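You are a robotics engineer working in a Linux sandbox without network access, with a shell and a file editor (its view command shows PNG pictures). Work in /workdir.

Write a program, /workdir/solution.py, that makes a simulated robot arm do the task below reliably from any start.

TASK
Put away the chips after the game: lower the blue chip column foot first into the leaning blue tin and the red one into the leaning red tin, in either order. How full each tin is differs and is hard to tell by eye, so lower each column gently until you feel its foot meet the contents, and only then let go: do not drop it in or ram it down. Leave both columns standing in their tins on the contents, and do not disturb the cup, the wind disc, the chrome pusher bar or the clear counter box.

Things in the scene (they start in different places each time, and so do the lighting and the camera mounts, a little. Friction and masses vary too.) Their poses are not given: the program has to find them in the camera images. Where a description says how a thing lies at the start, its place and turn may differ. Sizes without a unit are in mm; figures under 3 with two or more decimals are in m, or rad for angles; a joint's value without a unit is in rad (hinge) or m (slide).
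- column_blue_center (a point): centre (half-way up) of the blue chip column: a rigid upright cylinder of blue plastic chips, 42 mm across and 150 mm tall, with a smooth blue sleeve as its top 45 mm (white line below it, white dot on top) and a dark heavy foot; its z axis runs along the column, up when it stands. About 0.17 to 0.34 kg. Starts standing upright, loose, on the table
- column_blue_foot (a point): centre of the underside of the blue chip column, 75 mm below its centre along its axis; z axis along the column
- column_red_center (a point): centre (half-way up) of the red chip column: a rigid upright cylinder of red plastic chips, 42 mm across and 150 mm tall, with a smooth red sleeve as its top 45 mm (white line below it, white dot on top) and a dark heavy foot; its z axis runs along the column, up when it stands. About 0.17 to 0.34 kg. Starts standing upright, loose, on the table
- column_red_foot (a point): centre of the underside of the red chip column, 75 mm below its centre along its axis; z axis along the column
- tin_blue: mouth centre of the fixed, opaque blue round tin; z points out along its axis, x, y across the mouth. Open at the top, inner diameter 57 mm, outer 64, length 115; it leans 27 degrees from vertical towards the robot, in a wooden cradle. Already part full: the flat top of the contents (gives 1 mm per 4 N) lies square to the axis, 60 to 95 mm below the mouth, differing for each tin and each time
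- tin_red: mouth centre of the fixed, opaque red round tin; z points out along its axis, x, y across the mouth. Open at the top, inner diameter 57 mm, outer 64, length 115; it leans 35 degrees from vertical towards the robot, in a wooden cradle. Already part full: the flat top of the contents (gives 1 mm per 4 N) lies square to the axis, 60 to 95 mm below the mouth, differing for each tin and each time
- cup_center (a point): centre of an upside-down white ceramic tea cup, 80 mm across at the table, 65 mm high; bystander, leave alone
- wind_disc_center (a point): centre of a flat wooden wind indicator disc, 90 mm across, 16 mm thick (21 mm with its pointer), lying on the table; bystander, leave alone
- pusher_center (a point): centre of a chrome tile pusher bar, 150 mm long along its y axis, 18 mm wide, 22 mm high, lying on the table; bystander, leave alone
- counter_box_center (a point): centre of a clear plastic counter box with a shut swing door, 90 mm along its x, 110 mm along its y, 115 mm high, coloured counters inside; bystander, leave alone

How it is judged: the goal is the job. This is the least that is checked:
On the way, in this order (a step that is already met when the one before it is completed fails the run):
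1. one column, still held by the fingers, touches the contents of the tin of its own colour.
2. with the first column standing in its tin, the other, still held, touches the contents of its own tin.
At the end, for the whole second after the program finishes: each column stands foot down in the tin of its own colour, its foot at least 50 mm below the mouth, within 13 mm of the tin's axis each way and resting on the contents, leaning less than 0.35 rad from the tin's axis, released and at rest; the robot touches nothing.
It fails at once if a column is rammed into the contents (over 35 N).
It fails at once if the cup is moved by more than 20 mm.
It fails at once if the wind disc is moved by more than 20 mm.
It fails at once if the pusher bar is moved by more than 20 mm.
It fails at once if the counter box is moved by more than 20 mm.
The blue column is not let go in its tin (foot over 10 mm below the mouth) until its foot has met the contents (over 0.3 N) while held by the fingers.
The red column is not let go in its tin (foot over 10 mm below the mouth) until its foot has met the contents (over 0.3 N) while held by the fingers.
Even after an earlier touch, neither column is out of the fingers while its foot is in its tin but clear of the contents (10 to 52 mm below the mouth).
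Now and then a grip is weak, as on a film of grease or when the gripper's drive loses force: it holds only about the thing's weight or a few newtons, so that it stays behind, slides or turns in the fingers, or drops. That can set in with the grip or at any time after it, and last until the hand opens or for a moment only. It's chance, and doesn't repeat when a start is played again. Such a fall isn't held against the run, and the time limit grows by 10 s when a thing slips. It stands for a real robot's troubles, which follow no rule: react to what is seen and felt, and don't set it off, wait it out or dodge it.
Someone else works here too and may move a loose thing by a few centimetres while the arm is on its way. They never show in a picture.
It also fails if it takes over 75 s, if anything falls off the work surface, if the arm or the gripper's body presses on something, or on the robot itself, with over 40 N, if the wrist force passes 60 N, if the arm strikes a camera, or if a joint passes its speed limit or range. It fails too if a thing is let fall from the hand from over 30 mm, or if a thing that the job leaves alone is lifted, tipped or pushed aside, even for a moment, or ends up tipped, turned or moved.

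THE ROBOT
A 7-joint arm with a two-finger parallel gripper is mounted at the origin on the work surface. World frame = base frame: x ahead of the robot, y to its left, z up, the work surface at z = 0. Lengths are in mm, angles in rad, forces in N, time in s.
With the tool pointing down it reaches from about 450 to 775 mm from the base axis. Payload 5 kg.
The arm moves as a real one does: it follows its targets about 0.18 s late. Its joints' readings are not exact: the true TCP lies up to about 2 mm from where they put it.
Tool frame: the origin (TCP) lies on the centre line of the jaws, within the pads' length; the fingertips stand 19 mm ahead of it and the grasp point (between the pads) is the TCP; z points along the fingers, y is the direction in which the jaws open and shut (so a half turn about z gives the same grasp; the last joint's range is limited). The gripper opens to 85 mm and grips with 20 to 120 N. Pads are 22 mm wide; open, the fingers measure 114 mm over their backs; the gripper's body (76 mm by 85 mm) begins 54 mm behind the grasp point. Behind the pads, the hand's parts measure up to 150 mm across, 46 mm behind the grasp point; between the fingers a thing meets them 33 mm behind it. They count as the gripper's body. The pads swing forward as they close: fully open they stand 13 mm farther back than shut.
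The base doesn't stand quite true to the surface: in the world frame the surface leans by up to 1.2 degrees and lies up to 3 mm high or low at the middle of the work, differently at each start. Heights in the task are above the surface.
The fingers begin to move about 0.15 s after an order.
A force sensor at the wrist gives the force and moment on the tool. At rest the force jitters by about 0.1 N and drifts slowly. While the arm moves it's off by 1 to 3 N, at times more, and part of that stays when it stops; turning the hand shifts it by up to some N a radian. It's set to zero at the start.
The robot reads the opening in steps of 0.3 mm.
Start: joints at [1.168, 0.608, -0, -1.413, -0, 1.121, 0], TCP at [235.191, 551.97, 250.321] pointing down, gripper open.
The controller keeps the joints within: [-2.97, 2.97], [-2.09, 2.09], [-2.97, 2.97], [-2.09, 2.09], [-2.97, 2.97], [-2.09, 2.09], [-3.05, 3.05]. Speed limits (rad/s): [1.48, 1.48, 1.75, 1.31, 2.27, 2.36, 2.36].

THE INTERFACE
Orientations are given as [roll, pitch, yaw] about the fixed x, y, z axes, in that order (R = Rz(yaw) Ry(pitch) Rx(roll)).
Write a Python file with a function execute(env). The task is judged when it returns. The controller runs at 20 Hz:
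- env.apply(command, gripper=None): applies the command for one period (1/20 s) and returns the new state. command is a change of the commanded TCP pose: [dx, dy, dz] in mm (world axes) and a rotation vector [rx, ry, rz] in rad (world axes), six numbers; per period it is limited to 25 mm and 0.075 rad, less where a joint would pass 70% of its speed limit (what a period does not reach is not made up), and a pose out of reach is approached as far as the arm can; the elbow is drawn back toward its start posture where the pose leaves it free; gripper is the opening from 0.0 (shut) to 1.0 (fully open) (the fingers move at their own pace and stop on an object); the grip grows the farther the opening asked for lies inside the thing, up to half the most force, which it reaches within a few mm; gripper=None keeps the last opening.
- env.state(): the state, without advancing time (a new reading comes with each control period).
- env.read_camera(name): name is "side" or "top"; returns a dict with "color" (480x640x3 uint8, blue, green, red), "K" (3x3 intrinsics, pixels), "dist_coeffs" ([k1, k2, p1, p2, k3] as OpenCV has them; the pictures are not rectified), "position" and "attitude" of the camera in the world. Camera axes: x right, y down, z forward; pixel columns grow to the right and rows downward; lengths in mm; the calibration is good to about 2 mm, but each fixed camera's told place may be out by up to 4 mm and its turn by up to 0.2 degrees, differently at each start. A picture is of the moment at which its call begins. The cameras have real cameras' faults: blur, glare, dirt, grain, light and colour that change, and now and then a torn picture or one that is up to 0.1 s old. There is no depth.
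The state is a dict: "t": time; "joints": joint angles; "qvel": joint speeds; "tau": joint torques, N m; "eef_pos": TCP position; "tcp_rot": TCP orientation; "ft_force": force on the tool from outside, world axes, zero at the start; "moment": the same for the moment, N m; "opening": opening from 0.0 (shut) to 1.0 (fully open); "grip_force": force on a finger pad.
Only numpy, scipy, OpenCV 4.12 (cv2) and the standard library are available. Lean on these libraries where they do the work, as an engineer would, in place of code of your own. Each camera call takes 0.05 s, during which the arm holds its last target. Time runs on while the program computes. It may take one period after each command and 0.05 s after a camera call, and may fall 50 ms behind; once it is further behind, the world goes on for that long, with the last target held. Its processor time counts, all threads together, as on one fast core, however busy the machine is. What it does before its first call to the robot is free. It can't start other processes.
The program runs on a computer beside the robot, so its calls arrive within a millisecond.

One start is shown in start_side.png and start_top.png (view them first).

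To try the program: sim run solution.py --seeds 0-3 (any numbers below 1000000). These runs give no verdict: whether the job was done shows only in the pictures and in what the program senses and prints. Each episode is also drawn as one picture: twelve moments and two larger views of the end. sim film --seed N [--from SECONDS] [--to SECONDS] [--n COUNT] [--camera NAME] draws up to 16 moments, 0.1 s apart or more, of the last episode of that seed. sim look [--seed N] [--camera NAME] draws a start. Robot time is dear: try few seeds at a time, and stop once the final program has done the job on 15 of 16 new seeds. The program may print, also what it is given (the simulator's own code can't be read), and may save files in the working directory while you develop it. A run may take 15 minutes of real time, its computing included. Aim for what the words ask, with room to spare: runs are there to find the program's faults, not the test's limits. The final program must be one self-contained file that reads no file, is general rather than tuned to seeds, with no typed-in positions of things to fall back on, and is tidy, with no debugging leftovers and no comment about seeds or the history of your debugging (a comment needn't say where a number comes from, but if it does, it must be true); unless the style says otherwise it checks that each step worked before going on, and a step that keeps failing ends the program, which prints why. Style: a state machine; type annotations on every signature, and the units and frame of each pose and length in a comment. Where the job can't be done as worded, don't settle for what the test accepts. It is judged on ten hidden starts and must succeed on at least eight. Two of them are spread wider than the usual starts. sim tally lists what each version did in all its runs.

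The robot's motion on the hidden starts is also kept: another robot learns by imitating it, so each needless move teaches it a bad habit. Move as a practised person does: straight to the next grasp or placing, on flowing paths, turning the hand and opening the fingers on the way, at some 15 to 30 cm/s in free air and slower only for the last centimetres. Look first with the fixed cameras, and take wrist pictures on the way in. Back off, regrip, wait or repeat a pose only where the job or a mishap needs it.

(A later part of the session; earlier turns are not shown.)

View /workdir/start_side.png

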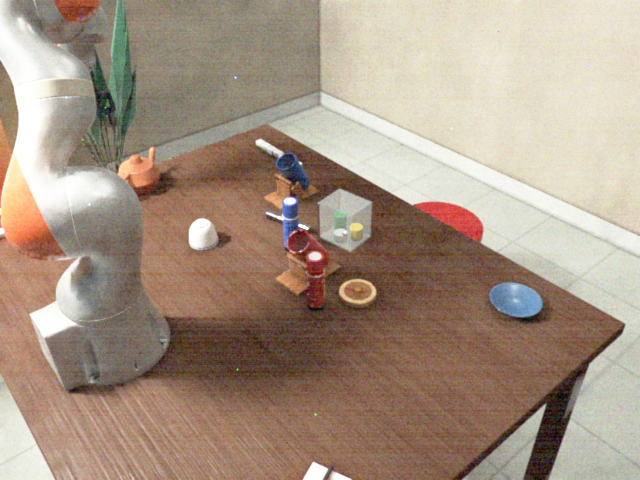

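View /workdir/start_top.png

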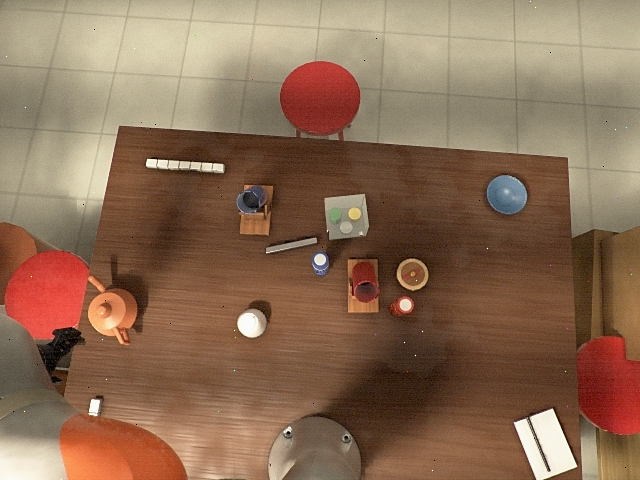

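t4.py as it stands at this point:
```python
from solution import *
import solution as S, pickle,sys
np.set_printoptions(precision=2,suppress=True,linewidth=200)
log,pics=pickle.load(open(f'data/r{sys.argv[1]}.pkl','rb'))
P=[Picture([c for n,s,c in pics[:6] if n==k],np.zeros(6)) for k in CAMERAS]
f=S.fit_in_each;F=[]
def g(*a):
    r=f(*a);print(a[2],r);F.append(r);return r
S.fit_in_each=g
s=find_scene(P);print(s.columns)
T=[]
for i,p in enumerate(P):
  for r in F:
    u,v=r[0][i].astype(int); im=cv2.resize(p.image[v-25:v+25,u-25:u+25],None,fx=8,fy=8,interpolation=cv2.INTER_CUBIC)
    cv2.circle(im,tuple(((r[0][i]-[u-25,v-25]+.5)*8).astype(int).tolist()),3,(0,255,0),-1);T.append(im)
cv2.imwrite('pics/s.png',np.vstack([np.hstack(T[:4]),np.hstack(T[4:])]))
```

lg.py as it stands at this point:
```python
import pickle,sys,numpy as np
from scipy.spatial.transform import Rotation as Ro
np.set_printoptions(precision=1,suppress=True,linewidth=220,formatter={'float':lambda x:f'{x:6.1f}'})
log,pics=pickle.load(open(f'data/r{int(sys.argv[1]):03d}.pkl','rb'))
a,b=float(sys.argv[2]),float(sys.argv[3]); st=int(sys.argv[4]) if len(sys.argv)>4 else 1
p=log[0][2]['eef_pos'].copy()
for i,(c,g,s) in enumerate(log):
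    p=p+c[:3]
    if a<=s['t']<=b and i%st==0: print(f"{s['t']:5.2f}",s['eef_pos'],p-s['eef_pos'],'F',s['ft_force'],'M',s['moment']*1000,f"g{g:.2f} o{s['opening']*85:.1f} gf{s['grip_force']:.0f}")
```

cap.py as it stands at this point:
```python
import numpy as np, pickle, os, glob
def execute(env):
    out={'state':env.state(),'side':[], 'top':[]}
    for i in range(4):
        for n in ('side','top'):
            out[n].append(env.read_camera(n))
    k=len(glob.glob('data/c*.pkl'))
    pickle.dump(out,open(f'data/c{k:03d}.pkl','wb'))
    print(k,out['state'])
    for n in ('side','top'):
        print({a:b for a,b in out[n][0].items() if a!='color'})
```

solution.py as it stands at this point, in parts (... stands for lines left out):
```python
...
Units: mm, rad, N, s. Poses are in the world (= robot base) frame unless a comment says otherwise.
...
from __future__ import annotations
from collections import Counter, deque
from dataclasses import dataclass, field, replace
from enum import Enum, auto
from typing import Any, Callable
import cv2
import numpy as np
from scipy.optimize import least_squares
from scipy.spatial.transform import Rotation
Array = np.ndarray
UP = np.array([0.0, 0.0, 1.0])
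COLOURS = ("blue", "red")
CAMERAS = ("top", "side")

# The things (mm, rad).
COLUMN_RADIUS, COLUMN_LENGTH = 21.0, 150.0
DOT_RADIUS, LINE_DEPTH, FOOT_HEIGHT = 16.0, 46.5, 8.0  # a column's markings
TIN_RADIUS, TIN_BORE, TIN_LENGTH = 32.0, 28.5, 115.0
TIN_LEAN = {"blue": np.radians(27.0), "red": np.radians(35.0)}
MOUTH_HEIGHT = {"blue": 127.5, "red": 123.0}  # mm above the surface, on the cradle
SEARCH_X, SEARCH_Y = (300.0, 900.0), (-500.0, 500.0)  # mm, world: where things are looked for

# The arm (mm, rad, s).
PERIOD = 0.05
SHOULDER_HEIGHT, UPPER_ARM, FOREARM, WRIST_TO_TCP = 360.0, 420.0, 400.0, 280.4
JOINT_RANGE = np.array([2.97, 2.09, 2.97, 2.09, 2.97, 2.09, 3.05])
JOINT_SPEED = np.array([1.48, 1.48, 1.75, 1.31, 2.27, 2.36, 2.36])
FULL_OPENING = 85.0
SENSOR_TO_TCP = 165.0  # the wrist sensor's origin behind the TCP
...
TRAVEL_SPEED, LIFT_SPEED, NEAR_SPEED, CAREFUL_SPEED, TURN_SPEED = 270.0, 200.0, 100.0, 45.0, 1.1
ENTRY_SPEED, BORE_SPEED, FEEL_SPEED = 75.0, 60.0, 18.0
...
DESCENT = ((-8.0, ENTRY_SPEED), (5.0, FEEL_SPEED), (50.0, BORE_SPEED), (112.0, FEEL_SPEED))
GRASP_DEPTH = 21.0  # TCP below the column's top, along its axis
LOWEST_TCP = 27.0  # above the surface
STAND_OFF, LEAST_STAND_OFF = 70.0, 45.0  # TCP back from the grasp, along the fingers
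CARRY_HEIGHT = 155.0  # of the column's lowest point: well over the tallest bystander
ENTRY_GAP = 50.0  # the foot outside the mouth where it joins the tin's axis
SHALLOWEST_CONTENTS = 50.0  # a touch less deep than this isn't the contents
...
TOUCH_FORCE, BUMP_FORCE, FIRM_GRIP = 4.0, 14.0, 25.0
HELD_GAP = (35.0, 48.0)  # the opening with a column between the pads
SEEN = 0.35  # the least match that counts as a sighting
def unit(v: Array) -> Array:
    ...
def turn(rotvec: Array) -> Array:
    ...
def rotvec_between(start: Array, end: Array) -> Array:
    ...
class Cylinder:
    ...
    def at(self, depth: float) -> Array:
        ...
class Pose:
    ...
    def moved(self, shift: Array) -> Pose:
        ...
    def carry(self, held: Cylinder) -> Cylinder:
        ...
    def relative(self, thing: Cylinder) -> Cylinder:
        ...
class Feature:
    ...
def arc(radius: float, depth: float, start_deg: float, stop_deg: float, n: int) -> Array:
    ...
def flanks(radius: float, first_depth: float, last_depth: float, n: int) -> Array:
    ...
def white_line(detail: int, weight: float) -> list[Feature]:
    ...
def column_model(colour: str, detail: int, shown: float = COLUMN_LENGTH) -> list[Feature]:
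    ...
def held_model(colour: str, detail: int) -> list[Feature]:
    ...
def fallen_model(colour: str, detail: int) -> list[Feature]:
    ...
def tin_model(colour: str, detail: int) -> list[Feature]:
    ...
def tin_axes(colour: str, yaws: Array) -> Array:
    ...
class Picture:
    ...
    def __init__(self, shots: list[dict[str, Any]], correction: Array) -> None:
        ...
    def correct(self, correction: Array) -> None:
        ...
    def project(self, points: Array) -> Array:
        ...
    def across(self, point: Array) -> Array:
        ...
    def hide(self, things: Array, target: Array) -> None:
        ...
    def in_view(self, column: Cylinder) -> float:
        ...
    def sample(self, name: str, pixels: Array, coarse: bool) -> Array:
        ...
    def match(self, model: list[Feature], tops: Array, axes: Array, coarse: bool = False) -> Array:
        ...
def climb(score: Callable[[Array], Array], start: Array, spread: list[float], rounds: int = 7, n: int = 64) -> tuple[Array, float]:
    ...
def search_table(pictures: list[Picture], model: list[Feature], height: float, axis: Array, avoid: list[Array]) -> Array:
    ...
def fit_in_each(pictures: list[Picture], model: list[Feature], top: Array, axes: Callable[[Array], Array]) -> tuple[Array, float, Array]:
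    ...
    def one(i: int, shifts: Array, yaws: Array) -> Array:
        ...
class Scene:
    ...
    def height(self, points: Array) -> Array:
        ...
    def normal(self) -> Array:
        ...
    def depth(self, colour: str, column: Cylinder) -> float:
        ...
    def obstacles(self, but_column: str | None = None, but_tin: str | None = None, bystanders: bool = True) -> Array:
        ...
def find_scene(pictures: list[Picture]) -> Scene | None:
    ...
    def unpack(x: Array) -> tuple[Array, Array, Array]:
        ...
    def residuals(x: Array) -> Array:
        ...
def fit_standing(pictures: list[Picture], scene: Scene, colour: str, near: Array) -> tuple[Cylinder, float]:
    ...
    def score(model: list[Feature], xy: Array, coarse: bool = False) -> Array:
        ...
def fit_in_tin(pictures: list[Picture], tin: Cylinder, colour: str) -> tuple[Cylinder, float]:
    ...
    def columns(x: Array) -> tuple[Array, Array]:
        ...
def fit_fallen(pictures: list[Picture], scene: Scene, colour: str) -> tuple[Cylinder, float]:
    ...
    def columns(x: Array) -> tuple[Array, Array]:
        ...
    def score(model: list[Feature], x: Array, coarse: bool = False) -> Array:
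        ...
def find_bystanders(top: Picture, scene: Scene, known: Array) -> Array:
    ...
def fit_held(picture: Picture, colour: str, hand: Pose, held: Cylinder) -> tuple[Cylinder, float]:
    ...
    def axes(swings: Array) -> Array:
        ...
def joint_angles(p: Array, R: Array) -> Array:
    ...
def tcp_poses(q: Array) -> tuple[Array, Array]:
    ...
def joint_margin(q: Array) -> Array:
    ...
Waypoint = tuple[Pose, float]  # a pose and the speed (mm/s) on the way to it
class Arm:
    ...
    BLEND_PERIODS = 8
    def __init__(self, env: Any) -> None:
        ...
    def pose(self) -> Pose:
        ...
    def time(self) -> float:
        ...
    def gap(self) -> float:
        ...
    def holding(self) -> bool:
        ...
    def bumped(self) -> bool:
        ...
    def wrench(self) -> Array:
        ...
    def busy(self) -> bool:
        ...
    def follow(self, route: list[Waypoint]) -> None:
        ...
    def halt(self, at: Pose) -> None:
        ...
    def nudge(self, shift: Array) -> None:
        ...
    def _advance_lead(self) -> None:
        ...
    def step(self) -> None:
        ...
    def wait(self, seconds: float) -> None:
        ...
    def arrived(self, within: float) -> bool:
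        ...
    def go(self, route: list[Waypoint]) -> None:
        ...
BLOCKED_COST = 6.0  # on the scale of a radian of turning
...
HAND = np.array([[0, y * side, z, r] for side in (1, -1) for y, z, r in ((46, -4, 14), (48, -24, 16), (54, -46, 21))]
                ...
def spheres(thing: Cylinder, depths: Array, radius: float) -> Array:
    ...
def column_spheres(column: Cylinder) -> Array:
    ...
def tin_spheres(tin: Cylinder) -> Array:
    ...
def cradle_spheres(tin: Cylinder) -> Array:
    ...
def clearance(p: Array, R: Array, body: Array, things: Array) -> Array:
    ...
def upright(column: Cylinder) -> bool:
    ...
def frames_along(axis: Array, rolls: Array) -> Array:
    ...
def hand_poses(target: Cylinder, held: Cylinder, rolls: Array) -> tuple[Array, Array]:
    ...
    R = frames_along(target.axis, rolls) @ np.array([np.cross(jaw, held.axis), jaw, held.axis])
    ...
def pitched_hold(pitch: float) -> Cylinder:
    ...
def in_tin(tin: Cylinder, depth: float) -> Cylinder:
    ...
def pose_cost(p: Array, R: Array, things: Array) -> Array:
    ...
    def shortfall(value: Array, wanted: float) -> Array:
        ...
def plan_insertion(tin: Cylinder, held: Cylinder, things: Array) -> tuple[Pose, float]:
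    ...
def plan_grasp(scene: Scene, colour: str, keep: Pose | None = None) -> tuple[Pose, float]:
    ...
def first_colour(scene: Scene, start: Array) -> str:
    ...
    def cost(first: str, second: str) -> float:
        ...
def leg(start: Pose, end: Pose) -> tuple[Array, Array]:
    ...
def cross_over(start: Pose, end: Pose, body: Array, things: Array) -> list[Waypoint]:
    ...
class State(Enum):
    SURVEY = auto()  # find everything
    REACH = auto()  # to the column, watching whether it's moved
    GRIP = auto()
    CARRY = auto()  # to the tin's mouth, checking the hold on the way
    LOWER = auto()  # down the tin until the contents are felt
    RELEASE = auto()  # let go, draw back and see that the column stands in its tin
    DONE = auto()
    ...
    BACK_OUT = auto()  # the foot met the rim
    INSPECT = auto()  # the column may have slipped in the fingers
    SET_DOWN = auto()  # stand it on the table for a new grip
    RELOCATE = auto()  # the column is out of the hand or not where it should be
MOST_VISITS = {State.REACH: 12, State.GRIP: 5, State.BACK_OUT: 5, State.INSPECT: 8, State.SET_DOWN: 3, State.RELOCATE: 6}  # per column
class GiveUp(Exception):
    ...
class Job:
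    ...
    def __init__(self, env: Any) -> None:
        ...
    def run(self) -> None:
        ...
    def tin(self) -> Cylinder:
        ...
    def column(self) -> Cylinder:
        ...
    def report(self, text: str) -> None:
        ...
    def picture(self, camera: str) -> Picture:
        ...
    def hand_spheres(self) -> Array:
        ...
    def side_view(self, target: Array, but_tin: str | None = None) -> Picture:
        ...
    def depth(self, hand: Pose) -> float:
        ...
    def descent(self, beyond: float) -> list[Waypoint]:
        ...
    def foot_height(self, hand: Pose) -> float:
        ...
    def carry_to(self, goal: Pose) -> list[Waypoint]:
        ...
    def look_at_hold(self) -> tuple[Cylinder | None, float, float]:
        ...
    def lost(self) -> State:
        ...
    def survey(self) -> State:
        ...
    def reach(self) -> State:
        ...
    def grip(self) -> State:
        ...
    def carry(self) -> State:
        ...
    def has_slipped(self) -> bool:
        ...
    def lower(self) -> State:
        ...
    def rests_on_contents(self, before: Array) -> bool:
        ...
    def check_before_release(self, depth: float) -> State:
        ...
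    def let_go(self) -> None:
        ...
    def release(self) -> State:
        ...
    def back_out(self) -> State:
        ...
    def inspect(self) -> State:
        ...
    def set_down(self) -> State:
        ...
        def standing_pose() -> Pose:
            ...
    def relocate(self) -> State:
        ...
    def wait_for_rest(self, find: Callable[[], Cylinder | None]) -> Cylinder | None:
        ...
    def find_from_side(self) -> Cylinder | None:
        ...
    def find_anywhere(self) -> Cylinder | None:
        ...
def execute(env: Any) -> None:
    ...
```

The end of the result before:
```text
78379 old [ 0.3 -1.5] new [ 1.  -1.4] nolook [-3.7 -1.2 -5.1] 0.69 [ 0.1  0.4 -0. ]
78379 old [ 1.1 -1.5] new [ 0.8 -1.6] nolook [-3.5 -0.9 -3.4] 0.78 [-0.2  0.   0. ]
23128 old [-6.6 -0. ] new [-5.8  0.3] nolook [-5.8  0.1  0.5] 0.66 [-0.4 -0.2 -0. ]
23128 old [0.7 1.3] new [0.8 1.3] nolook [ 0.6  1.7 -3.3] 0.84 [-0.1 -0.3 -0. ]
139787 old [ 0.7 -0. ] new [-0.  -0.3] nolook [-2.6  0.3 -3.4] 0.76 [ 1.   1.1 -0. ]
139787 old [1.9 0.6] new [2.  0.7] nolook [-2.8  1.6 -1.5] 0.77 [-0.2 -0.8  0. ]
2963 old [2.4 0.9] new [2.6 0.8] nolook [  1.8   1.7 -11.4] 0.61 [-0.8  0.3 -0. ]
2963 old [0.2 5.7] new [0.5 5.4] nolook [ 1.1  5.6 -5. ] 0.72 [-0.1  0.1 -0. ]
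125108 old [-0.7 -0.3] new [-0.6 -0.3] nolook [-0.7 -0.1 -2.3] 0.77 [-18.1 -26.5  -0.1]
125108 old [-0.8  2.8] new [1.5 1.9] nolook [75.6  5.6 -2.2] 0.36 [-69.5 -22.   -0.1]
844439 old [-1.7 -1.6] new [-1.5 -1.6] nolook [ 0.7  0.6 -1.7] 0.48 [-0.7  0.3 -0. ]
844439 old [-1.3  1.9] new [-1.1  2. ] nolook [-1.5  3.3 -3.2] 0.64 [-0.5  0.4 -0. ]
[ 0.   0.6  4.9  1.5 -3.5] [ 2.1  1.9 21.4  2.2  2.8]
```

```bash
cd /workdir; cat > t4.py <<'E'
from solution import *
import solution as S, pickle,sys
np.set_printoptions(precision=2,suppress=True,linewidth=200)
def draw(im,p,model,top,axis,o,z):
    fa=unit(np.cross(np.cross(axis,p.position-top),axis));fr=np.array([fa,np.cross(axis,fa),axis])
    for f in model:
        for q in p.project(top+f.curve[:,:3]@fr): cv2.circle(im,tuple(np.round((q-o+.5)*z-.5).astype(int).tolist()),1,(0,255,0),-1)
if __name__=='__main__':
 rows=[]
 for k in sys.argv[1:]:
  log,pics=pickle.load(open(f'data/r{k}.pkl','rb'))
  P=[Picture([c for n,s,c in pics[:6] if n==k],np.zeros(6)) for k in CAMERAS]
  f=fit_in_each;F=[]
  def g(*a):
    r=f(*a);F.append(r);return r
  S.fit_in_each=g
  s=find_scene(P);print(s.tins,s.surface,s.corrections)
  T=[]
  for j,c in enumerate(COLOURS):
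   for i,p in enumerate(P):
    t=s.tins[c];print(c,p.project(t.top)-F[j][0][i],F[j][2][i])
    u,v=p.project(t.at(40)).astype(int); im=cv2.resize(pics[i][2]['color'][v-30:v+30,u-30:u+30],None,fx=8,fy=8,interpolation=cv2.INTER_CUBIC)
    draw(im,p,tin_model(c,3),t.top,t.axis,np.array([u-30,v-30]),8);T.append(im)
  rows.append(np.hstack(T))
 cv2.imwrite('pics/s.png',np.vstack(rows))
E
python3 t4.py 23128 2963
```

View /workdir/pics/s.png

```text
{'blue': Cylinder(top=array([ 600.12, -300.6 ,  122.77]), axis=array([-0.45,  0.02,  0.89])), 'red': Cylinder(top=array([494.36, 329.12, 128.19]), axis=array([-0.56,  0.12,  0.82]))} [ 1.11 -0.    0.02] {'top': array([-0.37, -0.15,  1.67, -0.51, -0.13,  0.74]), 'side': array([ 0.37,  0.16, -1.7 , -1.48,  0.88, -0.96])}
blue [ 0.27 -0.52] 0.6715154200792313
blue [-0.46  0.05] 0.7905324101448059
red [-0.09  0.03] 0.6922556608915329
red [0.09 0.14] 0.7952223047614098
{'blue': Cylinder(top=array([ 601.96, -111.78,  130.45]), axis=array([-0.45,  0.07,  0.89])), 'red': Cylinder(top=array([501.61, 351.03, 120.14]), axis=array([-0.57,  0.08,  0.82]))} [-0.87  0.   -0.01] {'top': array([-1.11,  1.13, -0.22,  0.89,  0.98,  0.91]), 'side': array([ 1.12, -1.14, -0.31, -0.51, -0.42, -2.31])}
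blue [-0.12 -0.02] 0.6695511527359486
blue [0.07 0.29] 0.547160480171442
red [-0.    0.12] 0.6467318013310432
red [ 0.09 -0.1 ] 0.7068723905831575
```

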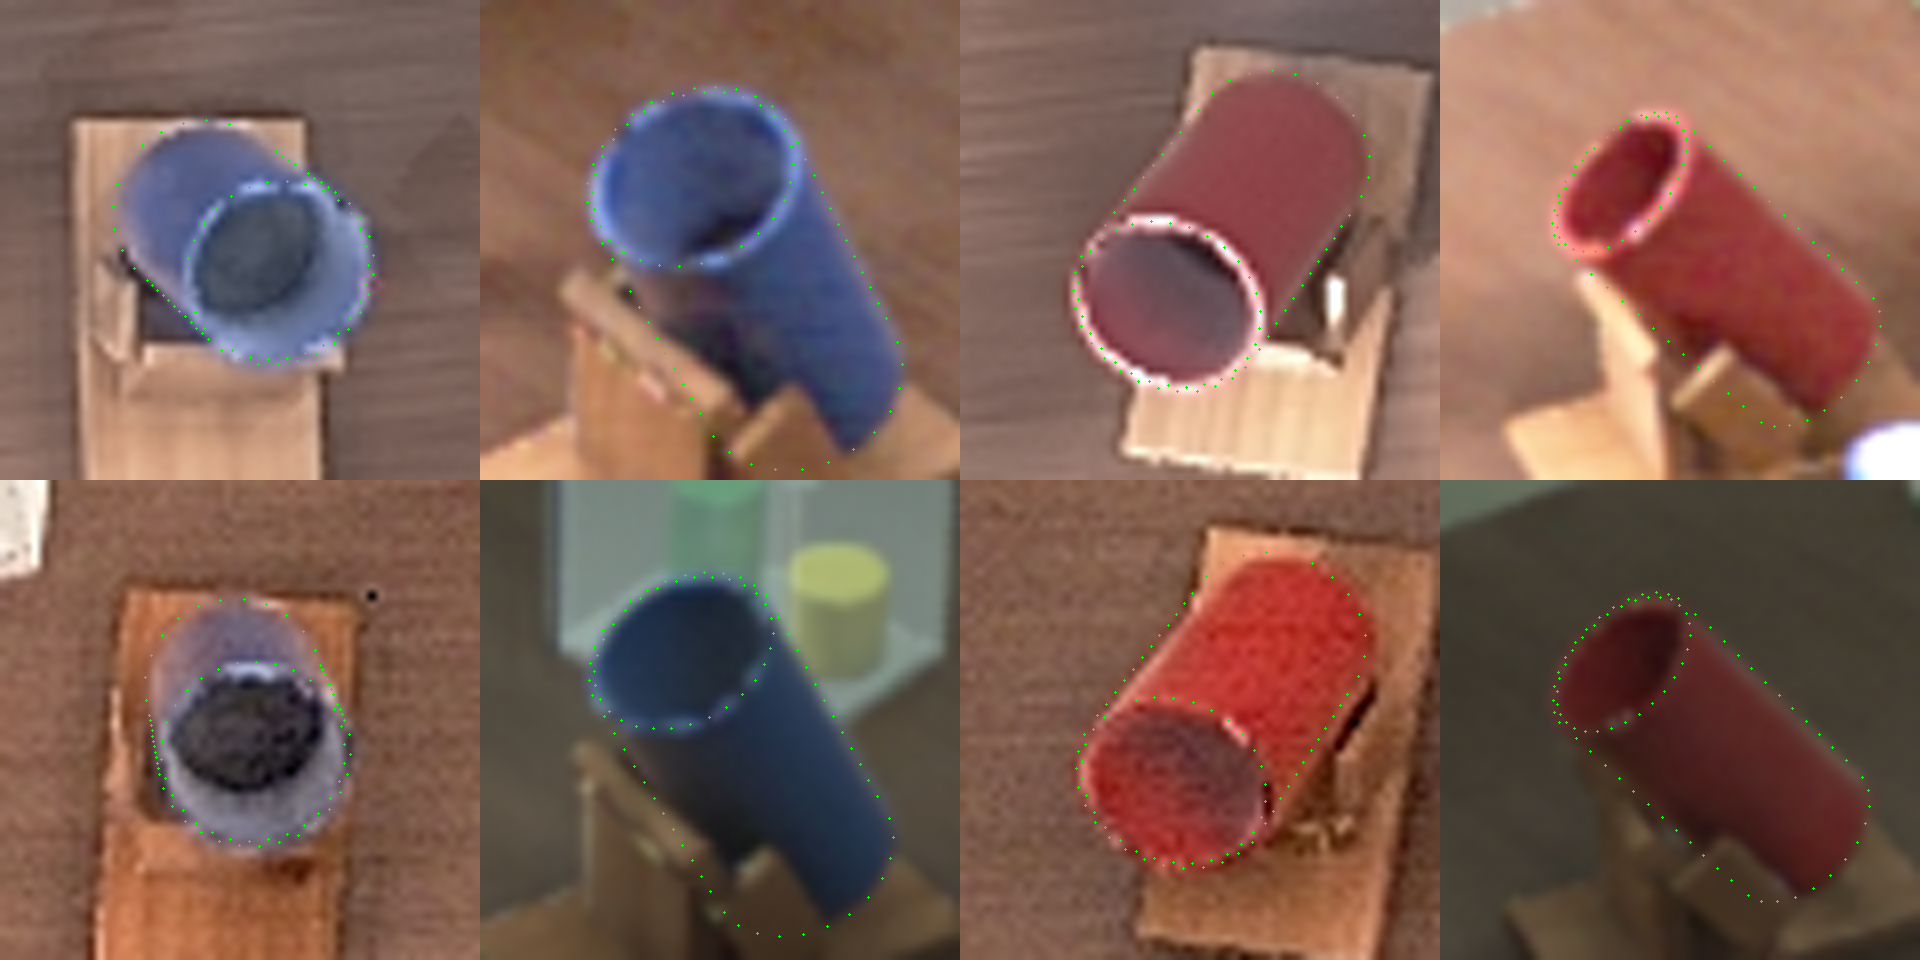

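```bash
cd /workdir; cat > t6.py <<'E'
from t4 import *
from scipy.spatial.transform import Rotation as Ro
T=[]
for k in (23128,2963,78379,844439):
    log,pics=pickle.load(open(f'data/r{k:03d}.pkl','rb'))
    sc=find_scene([Picture([c for n,s,c in pics[:6] if n==kk],np.zeros(6)) for kk in CAMERAS])
    pose=lambda s:Pose(s['eef_pos'],Ro.from_euler('xyz',s['tcp_rot']).as_matrix())
    for s in [s for (c,_,s),(_,_,s0) in zip(log[1:],log) if s['grip_force']>40>=s0['grip_force']]:
        h=pose(s); col=min(COLOURS,key=lambda c:np.linalg.norm(sc.columns[c].top-h.p))
        held=h.relative(sc.columns[col]);held.top[1]=0
        pk=[p for p in pics if p[1]['t']>s['t']][1];h=pose(pk[1]);p=Picture([pk[2]],sc.corrections['side'])
        h2,q=fit_held(p,col,h,held);c=h.carry(h2);print(k,col,held,h2)
        u,v=p.project(c.at(110)).astype(int); im=cv2.resize(pk[2]['color'][v-45:v+45,u-34:u+34],None,fx=7,fy=7,interpolation=cv2.INTER_CUBIC)
        draw(im,p,held_model(col,3),c.top,c.axis,np.array([u-34,v-45]),7);t=sc.tins[col];draw(im,p,tin_model(col,3)[1:2],t.top,t.axis,np.array([u-34,v-45]),7);T.append(im)
cv2.imwrite('pics/s.png',np.vstack([np.hstack(T[:4]),np.hstack(T[4:])]))
E
python3 t6.py; python3 lg.py 23128 7 10 3
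```

View /workdir/pics/s.png

```text
23128 blue Cylinder(top=array([ -5.48,   0.  , -20.07]), axis=array([-0.26, -0.  , -0.97])) Cylinder(top=array([ -5.85,   0.15, -19.41]), axis=array([-0.26, -0.  , -0.97]))
23128 red Cylinder(top=array([ -5.46,   0.  , -20.03]), axis=array([-0.26, -0.  , -0.97])) Cylinder(top=array([ -5.08,  -0.34, -23.54]), axis=array([-0.25, -0.  , -0.97]))
2963 blue Cylinder(top=array([ -5.45,   0.  , -20.13]), axis=array([-0.26,  0.  , -0.97])) Cylinder(top=array([-10.09,  -0.85, -30.71]), axis=array([-0.26,  0.  , -0.96]))
2963 red Cylinder(top=array([ -5.43,   0.  , -20.09]), axis=array([-0.26,  0.  , -0.97])) Cylinder(top=array([ -9.8 ,  -0.2 , -24.06]), axis=array([-0.28,  0.  , -0.96]))
78379 red Cylinder(top=array([ -7.84,   0.  , -19.33]), axis=array([-0.37,  0.  , -0.93])) Cylinder(top=array([ -8.89,  -0.25, -24.24]), axis=array([-0.34,  0.  , -0.94]))
78379 blue Cylinder(top=array([ -5.47,   0.  , -20.06]), axis=array([-0.26,  0.  , -0.97])) Cylinder(top=array([ -8.19,  -0.61, -22.83]), axis=array([-0.24,  0.  , -0.97]))
844439 blue Cylinder(top=array([ -5.47,   0.  , -20.1 ]), axis=array([-0.26,  0.  , -0.97])) Cylinder(top=array([ -6.49,  -2.16, -21.53]), axis=array([-0.28,  0.  , -0.96]))
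844439 red Cylinder(top=array([ -7.86,   0.  , -19.3 ]), axis=array([-0.37,  0.  , -0.93])) Cylinder(top=array([-11.22,  -1.26, -21.33]), axis=array([-0.39,  0.  , -0.92]))
 7.06 [ 519.3 -286.7  284.5] [   5.4   -9.9  -13.0] F [   0.1   -1.3   -1.8] M [ -79.9  396.3  -36.7] g0.00 o40.7 gf61
 7.21 [ 524.0 -294.4  273.5] [   5.8   -2.6  -12.1] F [  -0.5   -0.3   -2.4] M [ -25.8  428.2  -12.5] g0.00 o40.7 gf61
 7.36 [ 528.9 -296.4  263.0] [   5.5   -0.8  -10.7] F [   0.6    0.1   -2.6] M [  29.1  423.8   -8.4] g0.00 o40.7 gf61
 7.56 [ 533.7 -297.1  252.5] [   3.4   -0.4   -7.4] F [   0.4   -0.3   -2.6] M [  18.9  425.1   -5.8] g0.00 o40.7 gf61
 7.71 [ 536.5 -297.3  246.2] [   2.9   -0.3   -5.5] F [   0.4   -0.9   -3.1] M [  -4.8  443.5    7.4] g0.00 o40.7 gf61
 7.86 [ 538.8 -297.4  241.4] [   2.5   -0.2   -4.5] F [   0.6   -0.6   -3.4] M [  -4.7  427.4   -1.7] g0.00 o40.7 gf61
 8.01 [ 540.8 -297.5  237.4] [   2.4   -0.2   -4.2] F [   0.9    0.1   -2.9] M [  18.4  416.7  -15.7] g0.00 o40.7 gf61
 8.16 [ 542.8 -297.6  233.6] [   2.2   -0.2   -3.9] F [   0.5   -0.2   -2.7] M [  52.3  431.3   -6.8] g0.00 o40.7 gf61
 8.31 [ 544.4 -297.7  230.3] [   1.6   -0.2   -2.7] F [   0.7   -0.1   -3.0] M [  25.9  423.1   -6.5] g0.00 o40.7 gf61
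 8.46 [ 545.7 -297.8  228.0] [   0.8   -0.1   -1.2] F [   1.5    0.1   -2.8] M [  19.8  154.1  -15.6] g0.00 o40.4 gf61
 8.61 [ 546.2 -297.8  227.1] [   0.2   -0.1   -0.2] F [   1.5   -0.0   -2.3] M [   6.6  168.9  -17.5] g0.00 o40.4 gf61
 8.76 [ 546.3 -297.8  226.8] [   0.3   -0.1    0.1] F [   1.3   -0.3   -2.2] M [  12.9  186.9  -11.9] g0.00 o40.4 gf61
 8.91 [ 546.6 -297.8  226.9] [   0.9   -0.1    0.5] F [   0.6   -0.4   -2.7] M [  -1.9  342.1  -10.6] g0.00 o40.4 gf61
 9.06 [ 547.3 -297.9  227.2] [   1.5   -0.2    0.9] F [   0.3   -0.1   -2.7] M [  39.0  430.8   -3.8] g0.00 o40.4 gf61
 9.21 [ 548.5 -297.9  227.8] [   1.9   -0.2    1.1] F [   0.6   -0.0   -2.6] M [  32.8  406.3  -18.7] g0.00 o40.4 gf61
 9.36 [ 550.1 -298.0  228.6] [   2.0   -0.2    1.1] F [   0.8   -0.0   -2.3] M [  29.9  422.6   -8.1] g0.00 o40.4 gf61
 9.51 [ 551.6 -298.1  229.4] [   2.0   -0.2    1.1] F [   0.3   -0.6   -2.8] M [  12.1  429.8   -2.3] g0.00 o40.4 gf61
 9.66 [ 553.2 -298.2  230.2] [   2.0   -0.2    1.1] F [   0.6   -0.4   -2.4] M [  42.2  416.9   -9.9] g0.00 o40.4 gf61
 9.81 [ 554.8 -298.3  231.1] [   2.0   -0.2    1.1] F [   0.4    0.0   -2.6] M [  51.9  422.6  -13.5] g0.00 o40.4 gf61
 9.96 [ 556.4 -298.4  231.9] [   2.0   -0.2    1.1] F [   0.4   -0.1   -3.2] M [  12.5  406.4   -5.5] g0.00 o40.4 gf61
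```

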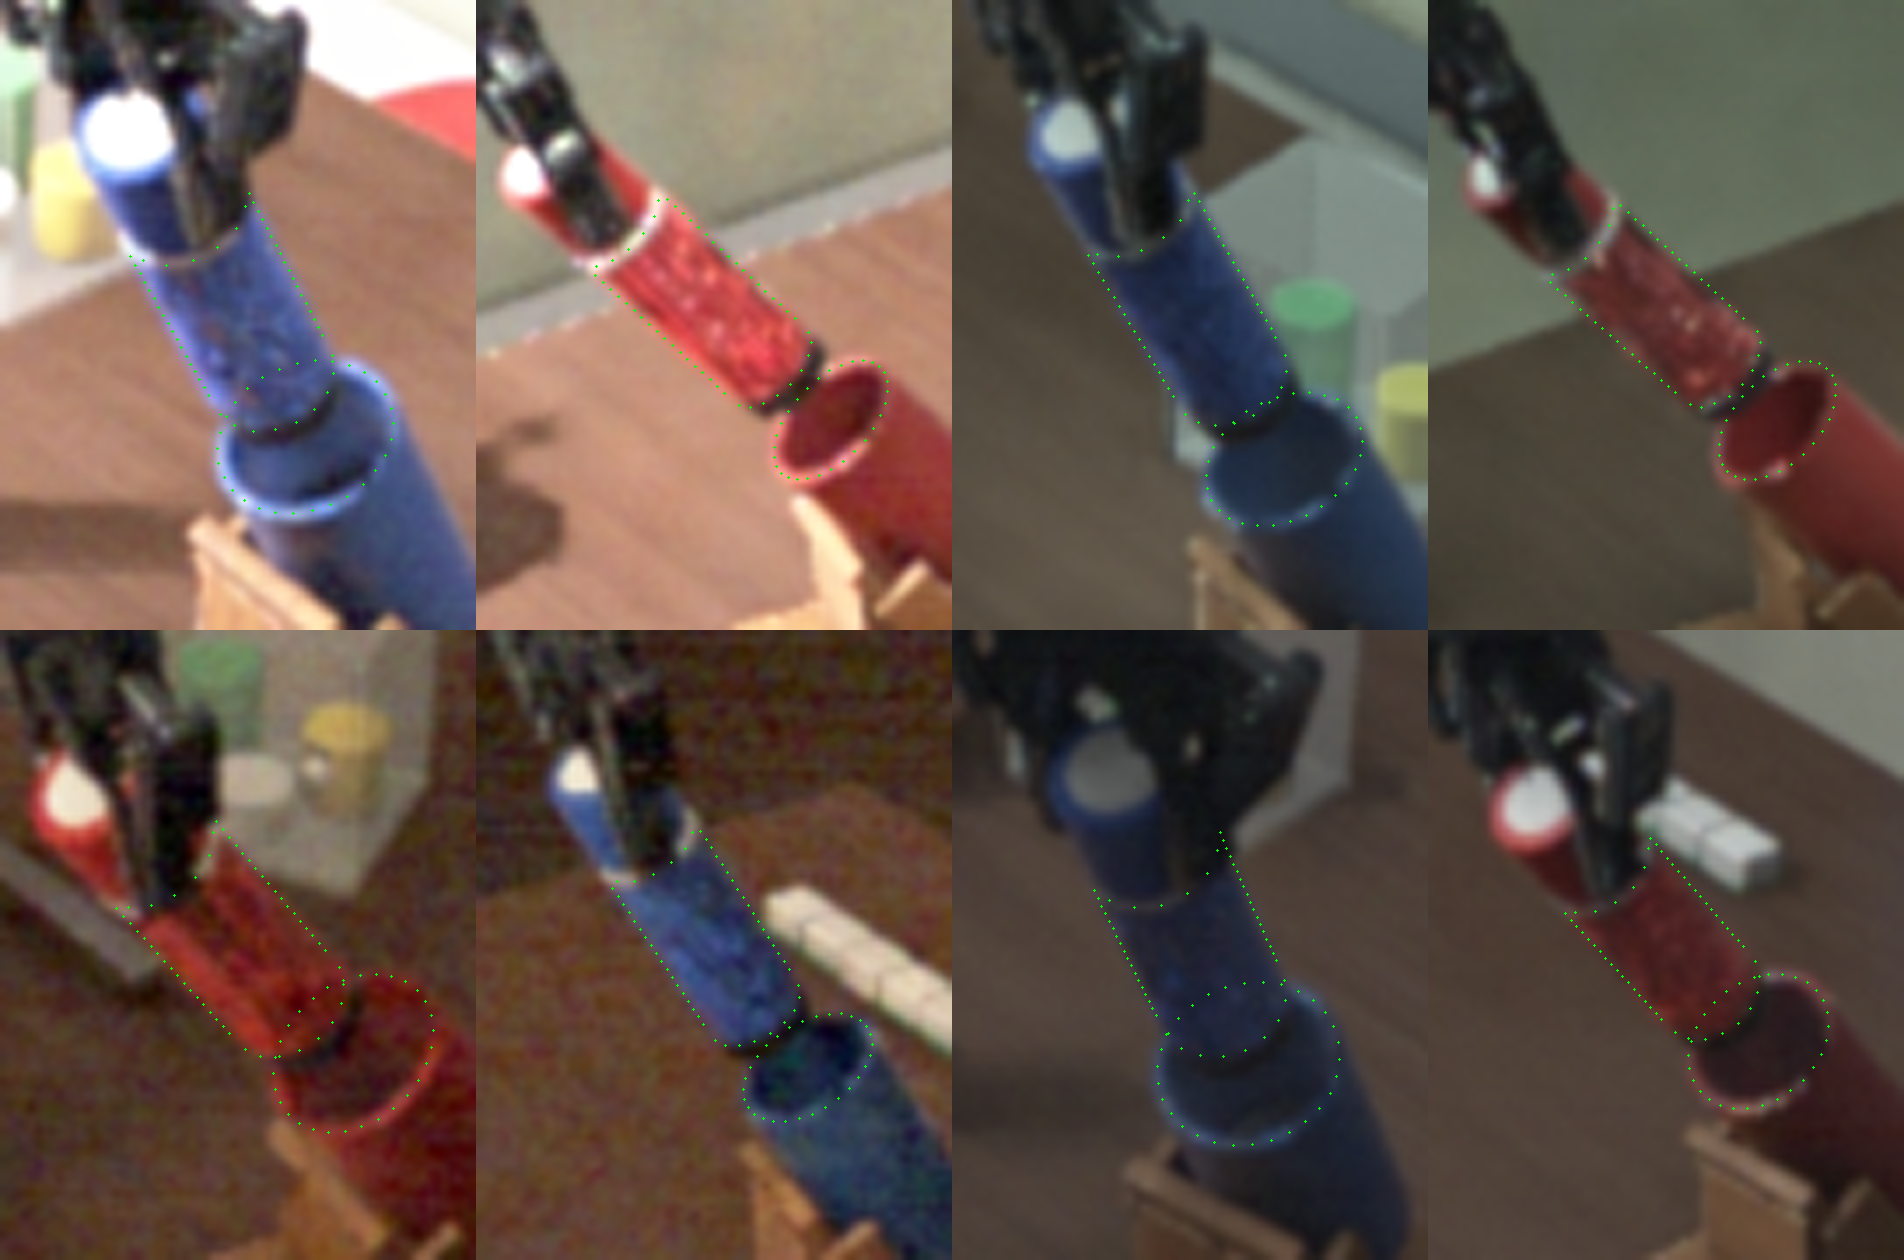

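```bash
cd /workdir; cat > t7.py <<'E'
import solution as S,pickle,glob,numpy as np
from solution import *
D=[]
for f in sorted(glob.glob('data/c*.pkl')):
    d=pickle.load(open(f,'rb'));P=[Picture(d[n][:3],np.zeros(6)) for n in CAMERAS];s=find_scene(P)
    for c in COLOURS:
        p=P[1];t=s.columns[c].top;B=p.across(t);m=column_model(c,3)
        x,_=climb(lambda x:p.match(m[1:2],t+x@B,UP),[0,0],[2,2]);D.append((p,c,t+x@B,x))
print(np.mean([d[3] for d in D],0))
def scan(name,vals,mk):
    print(name,[(v,round(np.mean([p.match(mk(c,v),t[None],UP)[0] for p,c,t,_ in D]),3)) for v in vals])
scan('line',range(43,52),lambda c,v:[Feature(arc(21,v,-70,70,8),'white',0,s,.5) for s in(1.8,-1.8)])
scan('foot',range(134,151,2),lambda c,v:[Feature(arc(21,v,-60,60,8),c,1,-1,1)])
scan('dot',range(13,20),lambda c,v:[Feature(arc(v,0,0,360,12),'white',1,-1,1)])
scan('top',range(-4,5),lambda c,v:[Feature(arc(21,v,120,240,12),c,1,-1,1)])
E
python3 t7.py | sed 's/np.float64//g'
```

```text
[0.32235795 1.93287041]
line [(43, (0.498)), (44, (0.485)), (45, (0.438)), (46, (0.351)), (47, (0.21)), (48, (0.067)), (49, (-0.039)), (50, (-0.119)), (51, (-0.178))]
foot [(134, (0.473)), (136, (0.521)), (138, (0.548)), (140, (0.547)), (142, (0.514)), (144, (0.44)), (146, (0.345)), (148, (0.243)), (150, (0.158))]
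dot [(13, (0.536)), (14, (0.574)), (15, (0.6)), (16, (0.617)), (17, (0.619)), (18, (0.61)), (19, (0.59))]
top [(-4, (0.399)), (-3, (0.382)), (-2, (0.341)), (-1, (0.272)), (0, (0.176)), (1, (0.064)), (2, (-0.049)), (3, (-0.149)), (4, (-0.225))]
```

```bash
cd /workdir; sed -i 's/= 16.0, 46.5, 8.0 /= 16.5, 43.5, 11.0 /' solution.py
cat > t8.py <<'E'
import solution as S,pickle,glob,numpy as np,time
from solution import *
Z=[];Q=[];f0=S.fit_in_each
for f in sorted(glob.glob('data/c*.pkl')):
    F=[]
    def g(*a):
        r=f0(*a);F.append(r);return r
    S.fit_in_each=g
    d=pickle.load(open(f,'rb'));t=time.process_time();P=[Picture(d[n][:3],np.zeros(6)) for n in CAMERAS];s=find_scene(P);t=time.process_time()-t
    for p in P:p.correct(np.zeros(6))
    Z.append([least_squares(lambda x:np.concatenate([p.project(x)-r[0][i] for i,p in enumerate(P)]),[550,0,130.]).x[2] for r in F]);Q.append([r[2] for r in F])
Z=np.array(Z);print(Z.mean(0),(Z-Z[:,2:].mean(1,keepdims=True)+150).mean(0),np.min(Q,0),t)
E
OMP_NUM_THREADS=1 python3 t8.py; python3 t5.py | tail -13
```

```text
[130.69673098 126.19891022 150.65996537 151.54850571] [129.59249544 125.09467468 149.55572983 150.44427017] [[0.54371487 0.42002282]
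 [0.47836532 0.62268911]
 [0.60308258 0.75780208]
 [0.45433905 0.72534423]] 0.5888609720000009
78379 old [ 0.3 -1.5] new [ 0.9 -1.6] nolook [-4.3 -1.3 -2.8] 0.69 [-0.1  0.1 -0. ]
78379 old [ 1.1 -1.5] new [ 1.  -1.7] nolook [-4.  -1.3 -1.5] 0.79 [-0.8 -0.4  0. ]
23128 old [-6.6 -0. ] new [-5.8  0.5] nolook [-5.6  0.3  2.4] 0.67 [-0.7 -0.6 -0. ]
23128 old [0.7 1.3] new [0.6 1.1] nolook [ 0.4  1.7 -0.9] 0.85 [-1. -1. -0.]
139787 old [ 0.7 -0. ] new [-0.2  0.1] nolook [-3.1  0.5 -1.4] 0.76 [ 0.5  0.7 -0. ]
139787 old [1.9 0.6] new [2.3 1.5] nolook [-2.5  2.   0.4] 0.77 [-1.1 -1.8  0. ]
2963 old [2.4 0.9] new [2.3 0.8] nolook [ 1.9  1.4 -9.4] 0.61 [-1.5 -0.6 -0. ]
2963 old [0.2 5.7] new [-0.3  5.2] nolook [ 1.2  5.3 -3. ] 0.72 [-0.5 -0.1 -0. ]
125108 old [-0.7 -0.3] new [-0.8  0.4] nolook [-0.2  0.4 -0.4] 0.77 [-18.5 -27.5  -0.1]
125108 old [-0.8  2.8] new [-0.3 -0.7] nolook [75.7  5.9  3.5] 0.39 [-68.6 -20.9   0.1]
844439 old [-1.7 -1.6] new [-0.7 -0.3] nolook [ 0.5  1.1 -2.2] 0.49 [-1.3 -0.2 -0. ]
844439 old [-1.3  1.9] new [-1.1  2.8] nolook [-1.8  3.7 -1.6] 0.64 [-1.2  0.  -0. ]
[-0.2  0.7  4.8  1.6 -1.4] [ 2.   1.8 21.5  2.2  3.1]
```

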